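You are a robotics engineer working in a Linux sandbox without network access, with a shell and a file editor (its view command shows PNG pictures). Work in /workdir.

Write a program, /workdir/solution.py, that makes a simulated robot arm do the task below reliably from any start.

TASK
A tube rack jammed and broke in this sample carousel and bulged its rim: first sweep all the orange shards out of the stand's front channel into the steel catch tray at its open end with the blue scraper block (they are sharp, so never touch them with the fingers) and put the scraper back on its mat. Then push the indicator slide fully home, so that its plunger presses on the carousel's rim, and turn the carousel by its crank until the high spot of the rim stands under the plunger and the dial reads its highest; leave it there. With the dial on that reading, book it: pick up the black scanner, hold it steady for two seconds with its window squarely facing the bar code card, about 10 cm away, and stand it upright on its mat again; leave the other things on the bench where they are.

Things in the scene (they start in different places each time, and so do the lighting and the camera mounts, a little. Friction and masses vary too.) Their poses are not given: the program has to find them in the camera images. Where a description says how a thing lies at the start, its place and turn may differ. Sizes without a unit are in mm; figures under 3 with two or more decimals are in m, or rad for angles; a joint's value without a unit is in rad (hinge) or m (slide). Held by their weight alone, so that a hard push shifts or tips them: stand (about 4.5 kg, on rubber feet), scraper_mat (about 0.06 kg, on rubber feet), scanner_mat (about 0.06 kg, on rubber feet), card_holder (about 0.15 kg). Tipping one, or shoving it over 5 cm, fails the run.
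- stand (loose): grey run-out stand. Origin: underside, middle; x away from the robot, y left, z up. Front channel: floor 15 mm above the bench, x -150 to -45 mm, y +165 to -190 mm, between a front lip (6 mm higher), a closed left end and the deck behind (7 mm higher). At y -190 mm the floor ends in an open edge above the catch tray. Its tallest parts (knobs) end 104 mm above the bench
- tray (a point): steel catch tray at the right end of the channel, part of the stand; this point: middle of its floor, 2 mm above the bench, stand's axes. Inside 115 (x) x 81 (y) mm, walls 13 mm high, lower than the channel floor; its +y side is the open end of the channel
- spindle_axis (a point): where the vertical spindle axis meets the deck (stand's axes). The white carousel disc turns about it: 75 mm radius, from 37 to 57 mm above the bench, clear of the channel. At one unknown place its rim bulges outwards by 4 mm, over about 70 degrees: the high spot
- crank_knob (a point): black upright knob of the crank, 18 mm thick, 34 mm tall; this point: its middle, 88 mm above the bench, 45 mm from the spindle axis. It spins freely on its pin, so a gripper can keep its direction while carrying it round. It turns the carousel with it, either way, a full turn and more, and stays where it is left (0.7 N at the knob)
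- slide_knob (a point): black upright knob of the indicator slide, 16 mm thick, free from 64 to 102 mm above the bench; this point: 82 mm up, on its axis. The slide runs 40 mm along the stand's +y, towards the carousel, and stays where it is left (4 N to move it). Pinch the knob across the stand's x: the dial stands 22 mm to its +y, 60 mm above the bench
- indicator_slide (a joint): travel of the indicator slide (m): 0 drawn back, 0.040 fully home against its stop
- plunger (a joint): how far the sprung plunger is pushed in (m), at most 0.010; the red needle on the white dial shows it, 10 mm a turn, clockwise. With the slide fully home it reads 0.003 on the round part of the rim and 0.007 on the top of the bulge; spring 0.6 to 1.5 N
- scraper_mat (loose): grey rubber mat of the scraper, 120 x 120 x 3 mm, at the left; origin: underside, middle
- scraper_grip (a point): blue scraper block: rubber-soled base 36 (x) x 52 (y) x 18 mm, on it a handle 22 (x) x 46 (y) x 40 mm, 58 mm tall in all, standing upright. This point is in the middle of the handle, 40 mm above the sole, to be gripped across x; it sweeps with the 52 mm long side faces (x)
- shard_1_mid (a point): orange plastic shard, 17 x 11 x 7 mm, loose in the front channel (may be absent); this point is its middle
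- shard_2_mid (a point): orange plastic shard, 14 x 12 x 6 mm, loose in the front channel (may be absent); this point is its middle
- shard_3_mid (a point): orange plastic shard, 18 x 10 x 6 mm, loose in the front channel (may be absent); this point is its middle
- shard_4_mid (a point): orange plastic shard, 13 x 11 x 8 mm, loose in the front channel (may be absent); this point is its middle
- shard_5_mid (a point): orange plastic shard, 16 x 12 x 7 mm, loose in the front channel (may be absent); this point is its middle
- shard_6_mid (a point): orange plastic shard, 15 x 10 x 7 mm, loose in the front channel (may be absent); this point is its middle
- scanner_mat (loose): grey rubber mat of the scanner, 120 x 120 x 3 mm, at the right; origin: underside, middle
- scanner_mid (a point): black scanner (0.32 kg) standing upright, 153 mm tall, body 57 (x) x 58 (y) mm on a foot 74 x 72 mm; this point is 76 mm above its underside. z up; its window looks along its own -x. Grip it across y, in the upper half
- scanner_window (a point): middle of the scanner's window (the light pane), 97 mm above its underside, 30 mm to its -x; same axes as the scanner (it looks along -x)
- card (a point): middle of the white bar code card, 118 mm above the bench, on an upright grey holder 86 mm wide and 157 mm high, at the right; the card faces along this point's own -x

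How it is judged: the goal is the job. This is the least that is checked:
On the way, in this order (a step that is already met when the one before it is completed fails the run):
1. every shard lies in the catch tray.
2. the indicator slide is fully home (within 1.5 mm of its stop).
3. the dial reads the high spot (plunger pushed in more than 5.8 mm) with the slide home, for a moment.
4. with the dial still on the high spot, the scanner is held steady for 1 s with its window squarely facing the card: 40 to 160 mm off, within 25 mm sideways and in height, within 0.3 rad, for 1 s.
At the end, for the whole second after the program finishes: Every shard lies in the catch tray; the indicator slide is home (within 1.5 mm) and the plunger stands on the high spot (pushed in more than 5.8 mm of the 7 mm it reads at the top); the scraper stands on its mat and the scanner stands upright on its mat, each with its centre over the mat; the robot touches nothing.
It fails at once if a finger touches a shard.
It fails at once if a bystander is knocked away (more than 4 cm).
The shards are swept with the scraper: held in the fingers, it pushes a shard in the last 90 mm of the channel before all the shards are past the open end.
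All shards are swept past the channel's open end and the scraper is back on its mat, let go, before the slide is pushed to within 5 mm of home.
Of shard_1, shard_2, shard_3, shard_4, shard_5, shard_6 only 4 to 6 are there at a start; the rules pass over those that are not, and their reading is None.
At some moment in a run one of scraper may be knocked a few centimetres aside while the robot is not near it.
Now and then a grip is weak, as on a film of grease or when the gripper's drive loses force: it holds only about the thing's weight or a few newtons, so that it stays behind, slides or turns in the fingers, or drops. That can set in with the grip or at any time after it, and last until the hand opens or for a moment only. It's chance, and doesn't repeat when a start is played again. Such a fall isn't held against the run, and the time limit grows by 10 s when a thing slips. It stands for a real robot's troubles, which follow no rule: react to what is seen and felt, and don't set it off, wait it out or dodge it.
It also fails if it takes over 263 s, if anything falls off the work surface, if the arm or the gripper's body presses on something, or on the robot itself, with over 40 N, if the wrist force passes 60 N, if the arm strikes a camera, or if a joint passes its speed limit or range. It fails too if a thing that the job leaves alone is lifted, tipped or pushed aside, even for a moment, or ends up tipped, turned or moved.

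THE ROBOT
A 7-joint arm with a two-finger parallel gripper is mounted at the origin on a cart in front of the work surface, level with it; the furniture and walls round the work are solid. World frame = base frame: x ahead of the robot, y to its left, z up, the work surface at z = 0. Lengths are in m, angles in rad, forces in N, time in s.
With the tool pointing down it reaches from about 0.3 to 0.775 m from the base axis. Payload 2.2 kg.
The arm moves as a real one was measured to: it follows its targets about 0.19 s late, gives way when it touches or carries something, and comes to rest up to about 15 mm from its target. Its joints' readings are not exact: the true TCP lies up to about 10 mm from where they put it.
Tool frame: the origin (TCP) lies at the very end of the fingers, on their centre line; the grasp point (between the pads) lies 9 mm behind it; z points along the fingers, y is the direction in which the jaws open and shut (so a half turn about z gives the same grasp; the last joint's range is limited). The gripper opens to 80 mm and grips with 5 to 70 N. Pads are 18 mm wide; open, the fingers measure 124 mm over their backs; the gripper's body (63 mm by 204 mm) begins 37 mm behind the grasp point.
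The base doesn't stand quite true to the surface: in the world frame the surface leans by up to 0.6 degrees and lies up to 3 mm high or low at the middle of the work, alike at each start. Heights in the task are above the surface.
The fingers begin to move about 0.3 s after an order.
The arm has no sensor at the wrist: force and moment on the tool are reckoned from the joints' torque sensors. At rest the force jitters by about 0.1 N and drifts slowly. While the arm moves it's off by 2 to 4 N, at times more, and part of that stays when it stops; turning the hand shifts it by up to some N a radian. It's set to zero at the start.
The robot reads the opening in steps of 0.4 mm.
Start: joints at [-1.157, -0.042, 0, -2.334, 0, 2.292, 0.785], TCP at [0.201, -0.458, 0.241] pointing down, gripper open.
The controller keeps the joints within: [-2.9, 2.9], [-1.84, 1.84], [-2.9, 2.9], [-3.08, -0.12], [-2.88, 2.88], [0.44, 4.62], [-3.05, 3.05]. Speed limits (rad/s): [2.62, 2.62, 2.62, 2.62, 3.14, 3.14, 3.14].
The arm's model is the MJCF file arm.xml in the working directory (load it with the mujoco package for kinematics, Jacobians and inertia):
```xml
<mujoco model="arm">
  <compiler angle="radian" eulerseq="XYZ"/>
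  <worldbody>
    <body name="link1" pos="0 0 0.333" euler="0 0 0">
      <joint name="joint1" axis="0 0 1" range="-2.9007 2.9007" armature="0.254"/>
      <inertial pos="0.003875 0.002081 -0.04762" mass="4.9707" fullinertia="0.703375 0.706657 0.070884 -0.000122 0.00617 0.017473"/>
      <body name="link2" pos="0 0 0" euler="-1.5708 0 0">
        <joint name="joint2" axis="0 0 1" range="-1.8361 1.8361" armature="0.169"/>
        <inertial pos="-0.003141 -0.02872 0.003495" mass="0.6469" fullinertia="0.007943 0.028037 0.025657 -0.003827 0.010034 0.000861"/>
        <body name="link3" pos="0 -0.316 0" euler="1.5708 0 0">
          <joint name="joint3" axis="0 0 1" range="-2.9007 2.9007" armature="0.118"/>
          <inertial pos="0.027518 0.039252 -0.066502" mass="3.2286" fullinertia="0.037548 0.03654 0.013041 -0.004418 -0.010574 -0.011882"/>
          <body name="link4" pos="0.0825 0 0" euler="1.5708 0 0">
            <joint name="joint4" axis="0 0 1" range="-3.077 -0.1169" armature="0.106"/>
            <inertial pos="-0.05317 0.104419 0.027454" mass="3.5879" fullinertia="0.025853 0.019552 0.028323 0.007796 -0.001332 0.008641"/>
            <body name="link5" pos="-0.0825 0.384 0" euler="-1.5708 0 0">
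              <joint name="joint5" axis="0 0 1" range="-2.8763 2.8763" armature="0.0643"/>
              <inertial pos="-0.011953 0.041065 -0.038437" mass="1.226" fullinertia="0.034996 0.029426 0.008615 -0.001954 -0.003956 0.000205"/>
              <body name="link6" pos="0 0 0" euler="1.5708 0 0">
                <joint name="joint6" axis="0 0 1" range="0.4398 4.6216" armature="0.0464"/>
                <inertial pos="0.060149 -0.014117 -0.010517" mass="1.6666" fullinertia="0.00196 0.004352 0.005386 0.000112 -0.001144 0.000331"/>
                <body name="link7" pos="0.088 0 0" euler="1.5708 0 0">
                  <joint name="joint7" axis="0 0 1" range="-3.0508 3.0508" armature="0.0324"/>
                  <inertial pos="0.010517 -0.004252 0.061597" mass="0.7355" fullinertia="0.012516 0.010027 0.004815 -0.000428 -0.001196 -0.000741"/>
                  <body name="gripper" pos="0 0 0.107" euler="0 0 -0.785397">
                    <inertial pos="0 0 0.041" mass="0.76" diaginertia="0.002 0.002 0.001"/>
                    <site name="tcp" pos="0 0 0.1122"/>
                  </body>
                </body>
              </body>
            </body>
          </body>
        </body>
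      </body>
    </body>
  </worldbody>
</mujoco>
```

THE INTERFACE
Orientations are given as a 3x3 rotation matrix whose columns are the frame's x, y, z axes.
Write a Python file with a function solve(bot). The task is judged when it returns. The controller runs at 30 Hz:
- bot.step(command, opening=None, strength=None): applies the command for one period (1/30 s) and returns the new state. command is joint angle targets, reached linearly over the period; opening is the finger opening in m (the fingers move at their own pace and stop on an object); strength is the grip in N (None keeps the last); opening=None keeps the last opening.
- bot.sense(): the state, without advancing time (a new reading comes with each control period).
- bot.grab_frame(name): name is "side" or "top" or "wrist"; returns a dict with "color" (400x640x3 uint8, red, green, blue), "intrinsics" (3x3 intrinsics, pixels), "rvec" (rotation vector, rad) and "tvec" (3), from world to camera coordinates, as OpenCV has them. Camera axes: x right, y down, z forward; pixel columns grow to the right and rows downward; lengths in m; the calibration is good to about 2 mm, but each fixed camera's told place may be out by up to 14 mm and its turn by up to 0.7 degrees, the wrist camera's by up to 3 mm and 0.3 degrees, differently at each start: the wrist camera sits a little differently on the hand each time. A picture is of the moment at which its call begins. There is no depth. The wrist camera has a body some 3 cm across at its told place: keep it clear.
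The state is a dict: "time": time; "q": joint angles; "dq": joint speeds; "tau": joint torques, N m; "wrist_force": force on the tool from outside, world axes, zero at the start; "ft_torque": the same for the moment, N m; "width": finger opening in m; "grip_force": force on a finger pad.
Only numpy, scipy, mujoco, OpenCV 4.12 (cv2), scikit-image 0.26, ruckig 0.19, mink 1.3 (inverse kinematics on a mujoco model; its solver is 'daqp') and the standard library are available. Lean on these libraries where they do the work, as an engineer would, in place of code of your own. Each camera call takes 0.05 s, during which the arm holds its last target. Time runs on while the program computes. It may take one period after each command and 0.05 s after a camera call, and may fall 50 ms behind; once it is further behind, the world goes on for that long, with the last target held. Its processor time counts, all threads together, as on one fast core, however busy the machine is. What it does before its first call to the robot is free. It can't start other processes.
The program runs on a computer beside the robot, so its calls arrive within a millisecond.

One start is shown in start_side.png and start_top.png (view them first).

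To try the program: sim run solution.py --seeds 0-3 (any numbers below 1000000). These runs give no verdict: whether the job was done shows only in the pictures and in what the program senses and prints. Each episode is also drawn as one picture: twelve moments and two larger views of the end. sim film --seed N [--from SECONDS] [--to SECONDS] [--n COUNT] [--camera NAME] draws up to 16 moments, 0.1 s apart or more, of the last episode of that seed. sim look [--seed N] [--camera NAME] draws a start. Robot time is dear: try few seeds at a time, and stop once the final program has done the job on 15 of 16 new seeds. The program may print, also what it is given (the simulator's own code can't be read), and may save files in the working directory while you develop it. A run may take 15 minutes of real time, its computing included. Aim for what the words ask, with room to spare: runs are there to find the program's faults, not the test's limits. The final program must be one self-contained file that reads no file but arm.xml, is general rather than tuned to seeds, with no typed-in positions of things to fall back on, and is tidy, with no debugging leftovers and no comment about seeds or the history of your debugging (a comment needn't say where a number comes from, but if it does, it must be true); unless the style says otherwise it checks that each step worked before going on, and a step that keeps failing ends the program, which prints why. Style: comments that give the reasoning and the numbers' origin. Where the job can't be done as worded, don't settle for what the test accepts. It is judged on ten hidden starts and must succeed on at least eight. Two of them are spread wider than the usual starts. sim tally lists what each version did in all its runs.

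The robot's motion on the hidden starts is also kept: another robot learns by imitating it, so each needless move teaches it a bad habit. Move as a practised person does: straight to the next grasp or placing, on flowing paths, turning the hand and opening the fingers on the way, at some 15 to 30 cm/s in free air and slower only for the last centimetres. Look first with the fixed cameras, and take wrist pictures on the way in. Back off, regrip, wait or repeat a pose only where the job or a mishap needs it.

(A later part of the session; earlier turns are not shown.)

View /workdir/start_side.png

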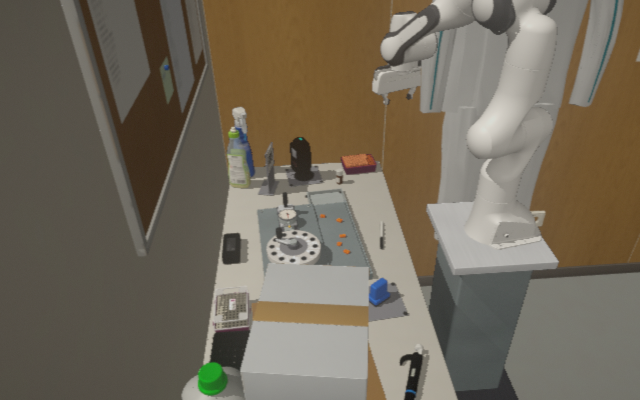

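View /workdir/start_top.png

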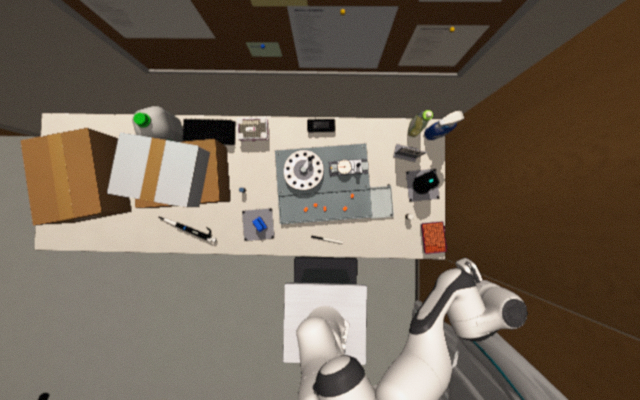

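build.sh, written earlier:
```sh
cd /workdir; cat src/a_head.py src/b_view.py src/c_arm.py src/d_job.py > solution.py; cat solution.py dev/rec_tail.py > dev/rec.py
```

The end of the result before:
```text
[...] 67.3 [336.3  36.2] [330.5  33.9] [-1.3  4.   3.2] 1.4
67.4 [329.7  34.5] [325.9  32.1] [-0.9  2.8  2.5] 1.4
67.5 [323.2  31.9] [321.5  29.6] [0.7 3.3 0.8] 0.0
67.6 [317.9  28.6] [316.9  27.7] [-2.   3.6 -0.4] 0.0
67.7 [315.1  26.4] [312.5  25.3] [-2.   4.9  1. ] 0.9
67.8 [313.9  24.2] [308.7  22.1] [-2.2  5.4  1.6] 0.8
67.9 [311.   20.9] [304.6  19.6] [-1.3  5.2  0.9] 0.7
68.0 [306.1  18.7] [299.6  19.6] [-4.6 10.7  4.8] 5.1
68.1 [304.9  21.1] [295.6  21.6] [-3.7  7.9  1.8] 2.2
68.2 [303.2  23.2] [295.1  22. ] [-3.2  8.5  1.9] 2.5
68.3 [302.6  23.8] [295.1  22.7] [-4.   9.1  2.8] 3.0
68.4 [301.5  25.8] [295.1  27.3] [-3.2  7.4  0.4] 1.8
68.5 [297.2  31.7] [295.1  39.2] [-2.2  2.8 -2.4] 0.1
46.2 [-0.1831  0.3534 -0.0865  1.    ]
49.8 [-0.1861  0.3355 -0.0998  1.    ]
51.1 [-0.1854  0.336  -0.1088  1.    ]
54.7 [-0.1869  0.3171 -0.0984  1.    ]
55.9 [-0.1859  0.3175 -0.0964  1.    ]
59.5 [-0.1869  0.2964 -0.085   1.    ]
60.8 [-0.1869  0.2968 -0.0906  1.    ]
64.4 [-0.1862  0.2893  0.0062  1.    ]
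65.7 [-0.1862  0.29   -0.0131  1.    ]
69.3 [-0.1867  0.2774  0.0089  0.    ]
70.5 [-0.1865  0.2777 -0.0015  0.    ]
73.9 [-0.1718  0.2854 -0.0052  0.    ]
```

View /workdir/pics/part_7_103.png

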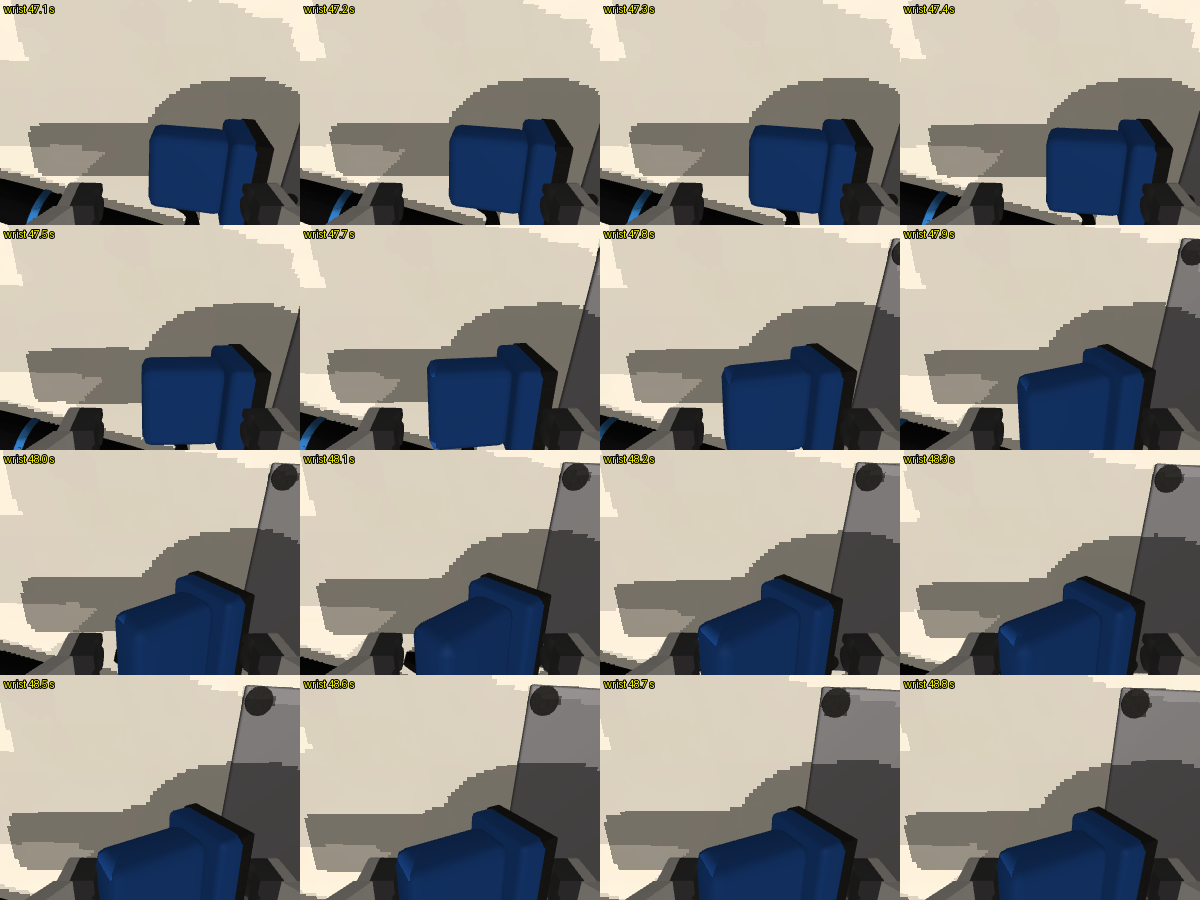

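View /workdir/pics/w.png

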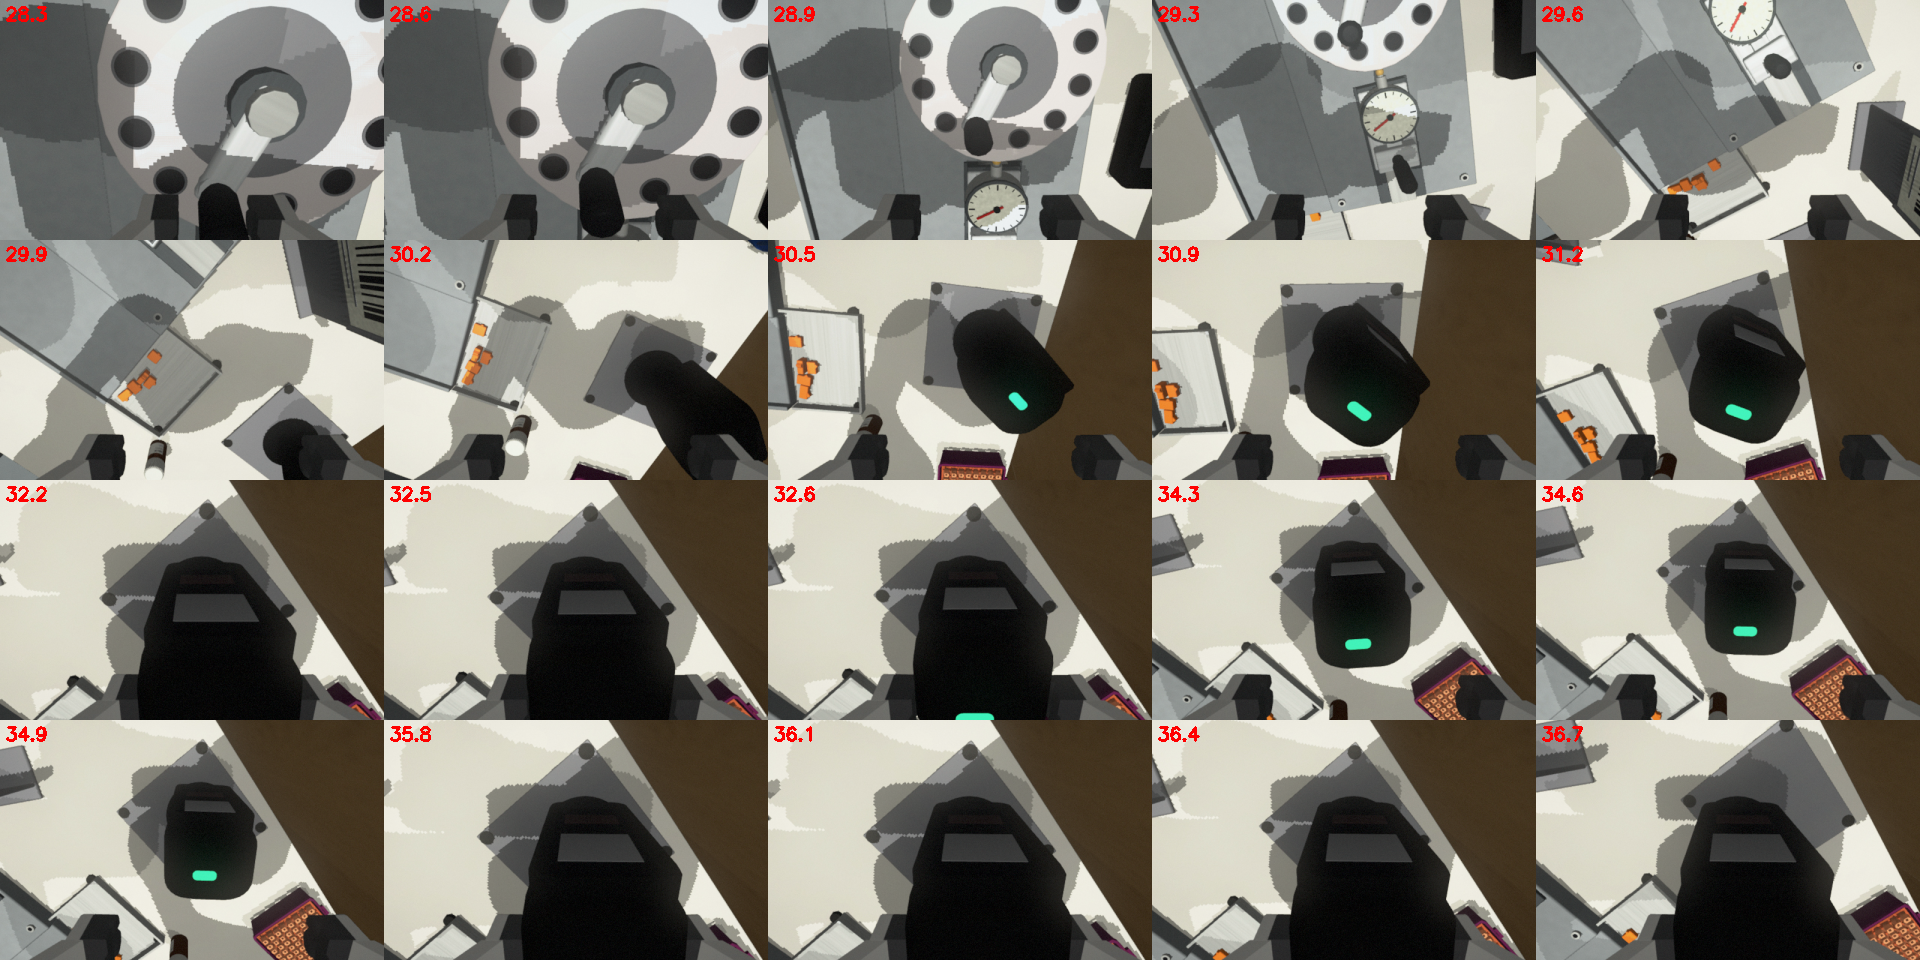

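```bash
cd /workdir && python - <<'E'
s=open('dev/t_flip.py').read()
s=s.replace("a2=None,","a2=None,tail=0,").replace("np.interp(np.arange(8),[0,5,7],[1,1,0]);P=np.vstack([P,[uend,zend]])","np.interp(np.arange(8),[0,5,7],[1,1,tail]);P=np.vstack([P,[uend,zend-pre*tail]])")
s=s[:s.index('ERR=')]+'''ERR=((0,0),(.003,0),(-.003,0),(0,.003),(0,-.004),(.003,.002),(-.002,-.004))
FR=((.3,.8),(.5,.5),(.5,1.),(.9,1.2))
def ev(p): return p,[''.join('#' if run(mg,mf,.08,du,dz,*p) else '.' for du,dz in ERR) for mg,mf in FR]
if __name__=='__main__':
  with Pool(4) as P: R=P.map(ev,[(a,pre,z,1.5,a2,tail) for a,a2 in ((.008,.012),(.010,.010),(.010,.013),(.012,.012)) for pre in (.006,.008,.010) for z,tail in ((.019,0),(.019,.5),(.016,0),(.023,1))])
  for p,o in sorted(R,key=lambda r:-''.join(r[1]).count('#'))[:14]: print(p,o)
'''
open('dev/t_flip.py','w').write(s)
E
python dev/t_flip.py; python dev/show.py 39e9db 0 29
```

View /workdir/pics/p.png

```text
(0.008, 0.008, 0.019, 1.5, 0.012, 0) ['#######', '#######', '#######', '#######']
(0.008, 0.01, 0.019, 1.5, 0.012, 0) ['#######', '#######', '#######', '#######']
(0.008, 0.01, 0.019, 1.5, 0.012, 0.5) ['#######', '#######', '#######', '#######']
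(0.008, 0.01, 0.016, 1.5, 0.012, 0) ['#######', '#######', '#######', '#######']
(0.008, 0.008, 0.019, 1.5, 0.012, 0.5) ['#####.#', '#######', '#######', '#######']
(0.008, 0.008, 0.016, 1.5, 0.012, 0) ['#####.#', '#######', '#######', '#######']
(0.008, 0.01, 0.023, 1.5, 0.012, 1) ['#####.#', '#######', '#######', '#######']
(0.01, 0.008, 0.019, 1.5, 0.01, 0) ['##.####', '#######', '#######', '#######']
(0.01, 0.008, 0.019, 1.5, 0.01, 0.5) ['##.####', '#######', '#######', '#######']
(0.01, 0.008, 0.016, 1.5, 0.01, 0) ['##.####', '#######', '#######', '#######']
(0.01, 0.008, 0.023, 1.5, 0.01, 1) ['#####.#', '#######', '#######', '#######']
(0.01, 0.01, 0.019, 1.5, 0.01, 0) ['##.####', '#######', '#######', '#######']
(0.01, 0.01, 0.019, 1.5, 0.01, 0.5) ['##.####', '#######', '#######', '#######']
(0.01, 0.01, 0.016, 1.5, 0.01, 0) ['##.####', '#######', '#######', '#######']
```

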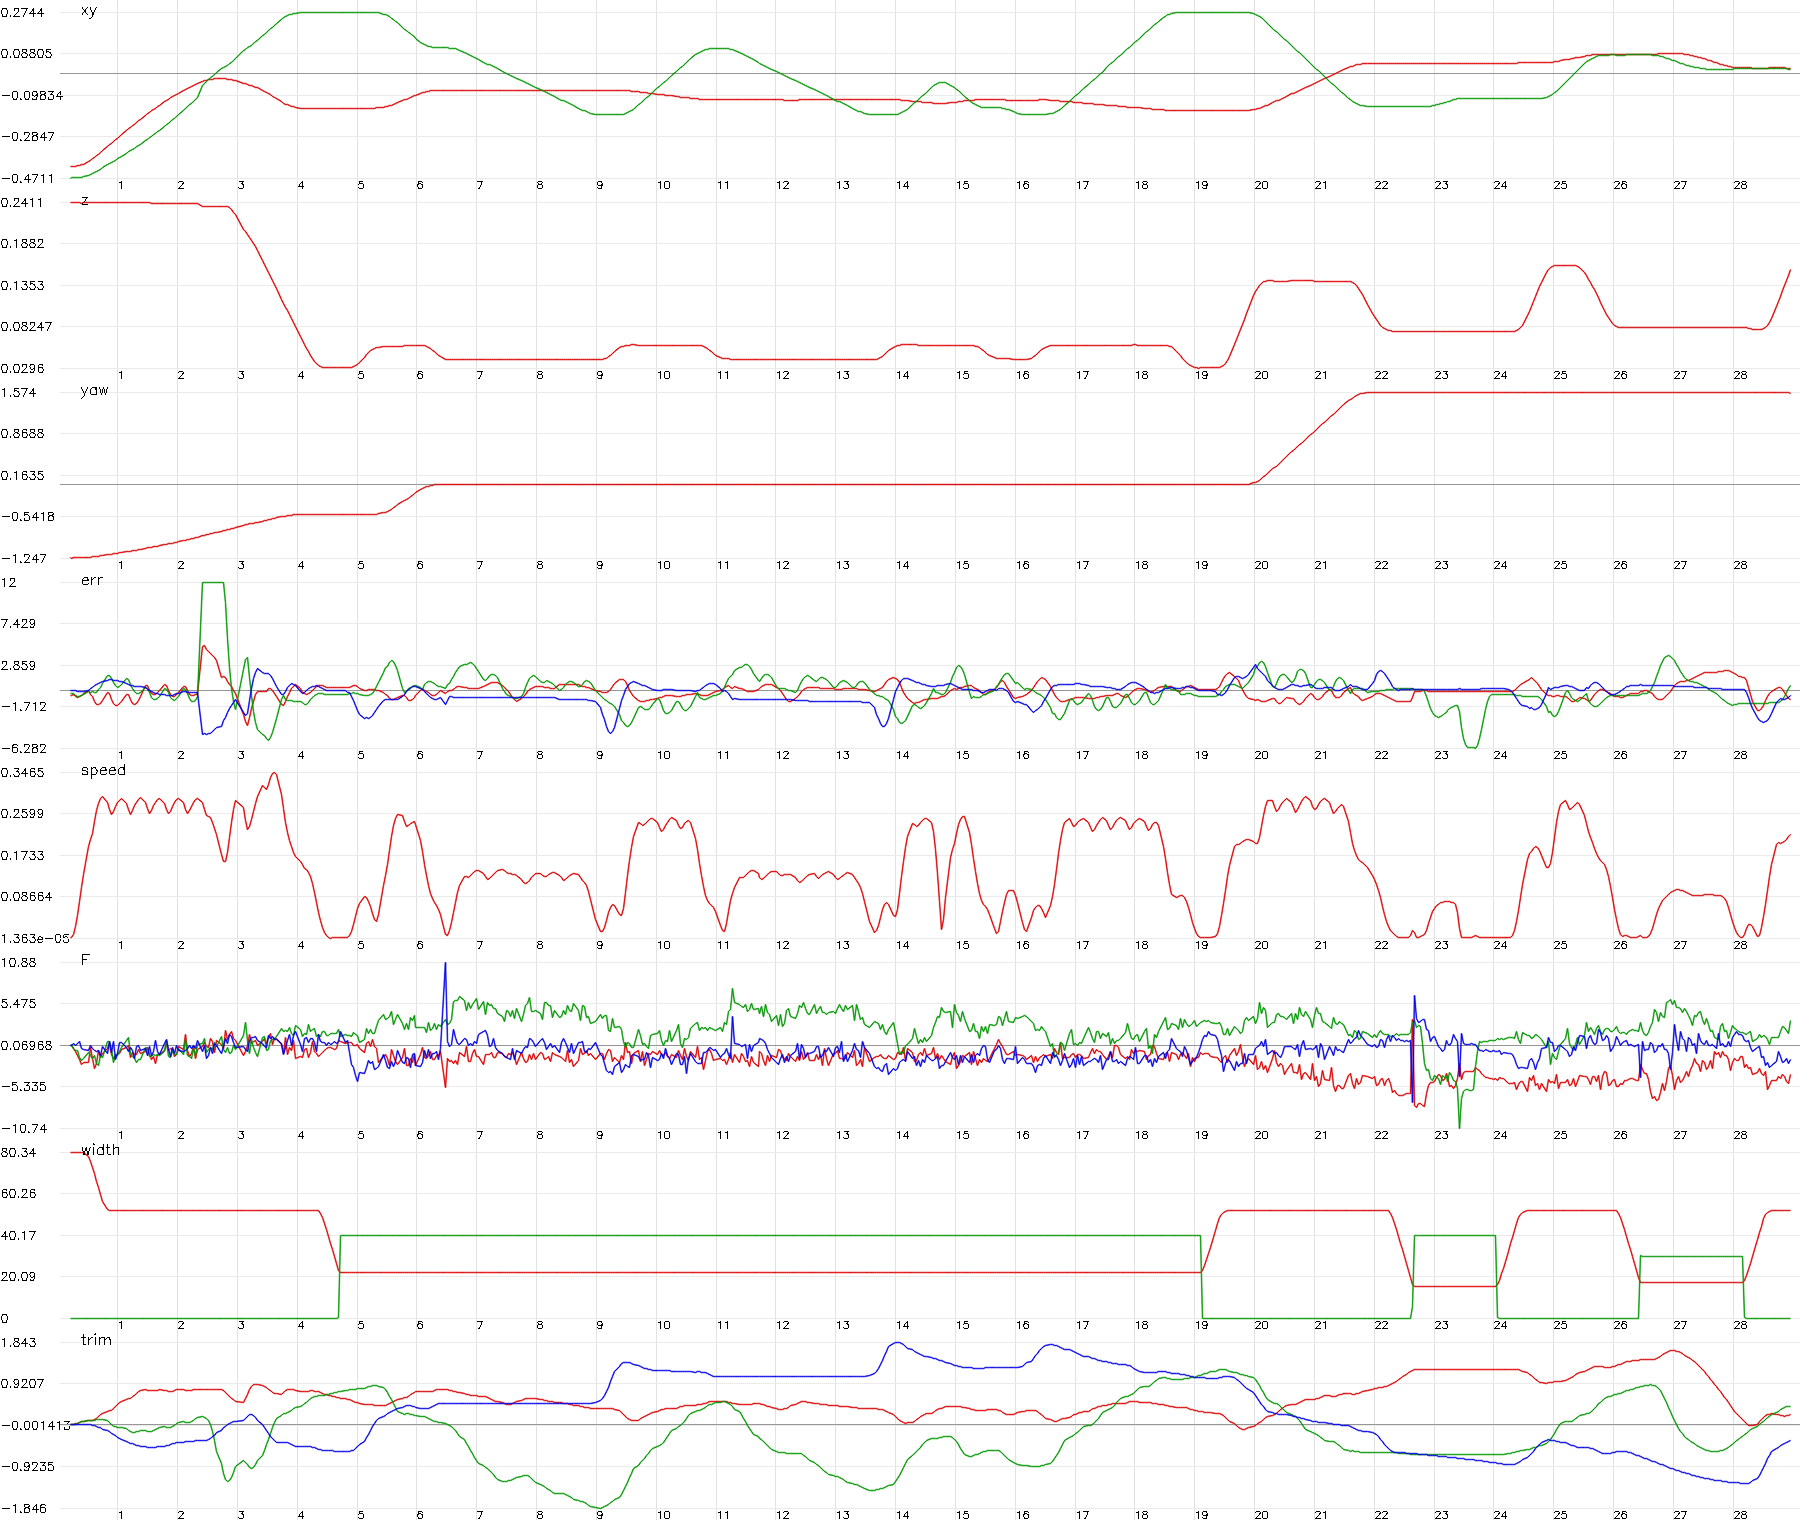

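```bash
cd /workdir && (cd dev && python - <<'E'
from ed import *
between('d_job.py','def plan_righting(','def holder_points','''def plan_righting(scraper):
    """Hand poses that roll the toppled scraper back onto its sole.

    One fingertip bears on the upper side of the base, about 10 mm from the sole, and draws it round
    the sole's lower edge. From 54 degrees on, the block's weight does the rest; the arc goes on to
    78. It is planned 8 mm low, which gives the 6 N or so that make the pad hold (tuned on a model).
    """
    x, y, yaw, side = scraper
    width, angles, insets = SCRAPER_BASE[0], np.radians(np.linspace(0, 78, 7)), np.linspace(0.008, 0.012, 7)
    # The pad's corner, from the sole's lower edge: first with the block 10 degrees past level, as it
    # lies, then along the arc, then clear of the base.
    along = np.r_[-0.0145, width * np.sin(angles) - insets * np.cos(angles), 0.046]
    up = np.r_[0.0386, width * np.cos(angles) + insets * np.sin(angles), 0.019]
    up += FLOOR_Z * in_channel(scraper) - np.r_[[0.008] * 6, 0.004, 0, 0]
    left = side * (HALF_THICK - along + ASTRIDE / 2)
    return np.c_[[x, y] + left[:, None] * heading(yaw + np.pi / 2), up, np.full(len(up), yaw)]


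''')
sub('d_job.py',('''            ground = self.scraper_ground(self.scraper)
            arm.grip(ASTRIDE if side else OPENING)
            if side:
                return plan_righting(self.scraper, ground)[0] + [0, 0, 0.010, 0]
            return np.array([x, y, ground + SCRAPER_GRIP_Z, yaw])
''','''            arm.grip(ASTRIDE if side else OPENING)
            if side:
                return plan_righting(self.scraper)[0] + [0, 0, 0.015, 0]
            return np.array([x, y, self.scraper_ground(self.scraper) + SCRAPER_GRIP_Z, yaw])
'''),
('plan_righting(self.scraper, self.scraper_ground(self.scraper))','plan_righting(self.scraper)'),
('''        arm.yielding, arm.push = np.array([0, 0, 1]), np.array([0, 0, -2.0])
        arm.add(Stroke.through(way - way[0], 0.05))
        self.play()
        arm.yielding, arm.push = np.zeros(3), np.zeros(3)
''','''        arm.yielding = np.array([0, 0, 1])
        arm.add(Stroke.through(way - way[0], 0.05))
        self.play()
        arm.yielding = np.zeros(3)
'''),
('''            self.look_for_scraper()
        raise Failure("could not get''','''            self.look_for_scraper()
            travel_z = OVER_KNOBS
        raise Failure("could not get'''))
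E
) && sh dev/build.sh && cat > dev/t_tmp.py <<'E'
from load import *
R,V=load('39e9db');I=[]
for v in V:
    if 12.6<v.t<17.3:
        im=v.color.copy();q=v.project(np.array([[-.15,-.19,.015],[-.045,-.19,.015]])).astype(int);cv2.line(im,tuple(q[0].tolist()),tuple(q[1].tolist()),(0,255,0));cv2.putText(im,'%.1f'%v.t,(5,20),0,.6,(255,0,0),2);I.append(im)
        print(round(v.t,1),v.hand.round(3),[(len(a),b.mean(0).round(3)) for a,b in find_shards(v,-.19)])
for n,s,f in R['pics']:
    if n=='top' and 9<s['time']<19: print('top',s['time'],[(len(a),b.mean(0).round(3)) for a,b in find_shards(View.as_told(f).seen_from(R['job']['stand']),-.178)])
save('a',grid(I[1:13],3))
E
python dev/t_tmp.py
```

View /workdir/pics/a.png

```text
12.9 [-0.12  -0.106  0.04  -0.001] [(4838, array([-0.114, -0.137]))]
13.2 [-0.12  -0.147  0.04  -0.001] [(4833, array([-0.114, -0.178]))]
13.6 [-0.12  -0.185  0.04  -0.   ] []
13.9 [-0.119 -0.187  0.051 -0.001] []
14.2 [-0.124 -0.161  0.059 -0.   ] []
14.5 [-0.132 -0.086  0.059  0.001] [(235, array([-0.131, -0.186]))]
14.8 [-0.135 -0.043  0.059 -0.002] []
15.2 [-0.125 -0.105  0.058  0.001] []
15.6 [-0.119 -0.155  0.045 -0.001] []
15.9 [-0.122 -0.165  0.041 -0.   ] []
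16.2 [-0.122 -0.186  0.04   0.   ] []
16.5 [-0.121 -0.186  0.056  0.   ] []
16.8 [-0.127 -0.147  0.059 -0.   ] []
17.1 [-0.134 -0.07   0.059  0.001] []
top 13.4833 []
top 16.0333 []
top 18.6167 []
```

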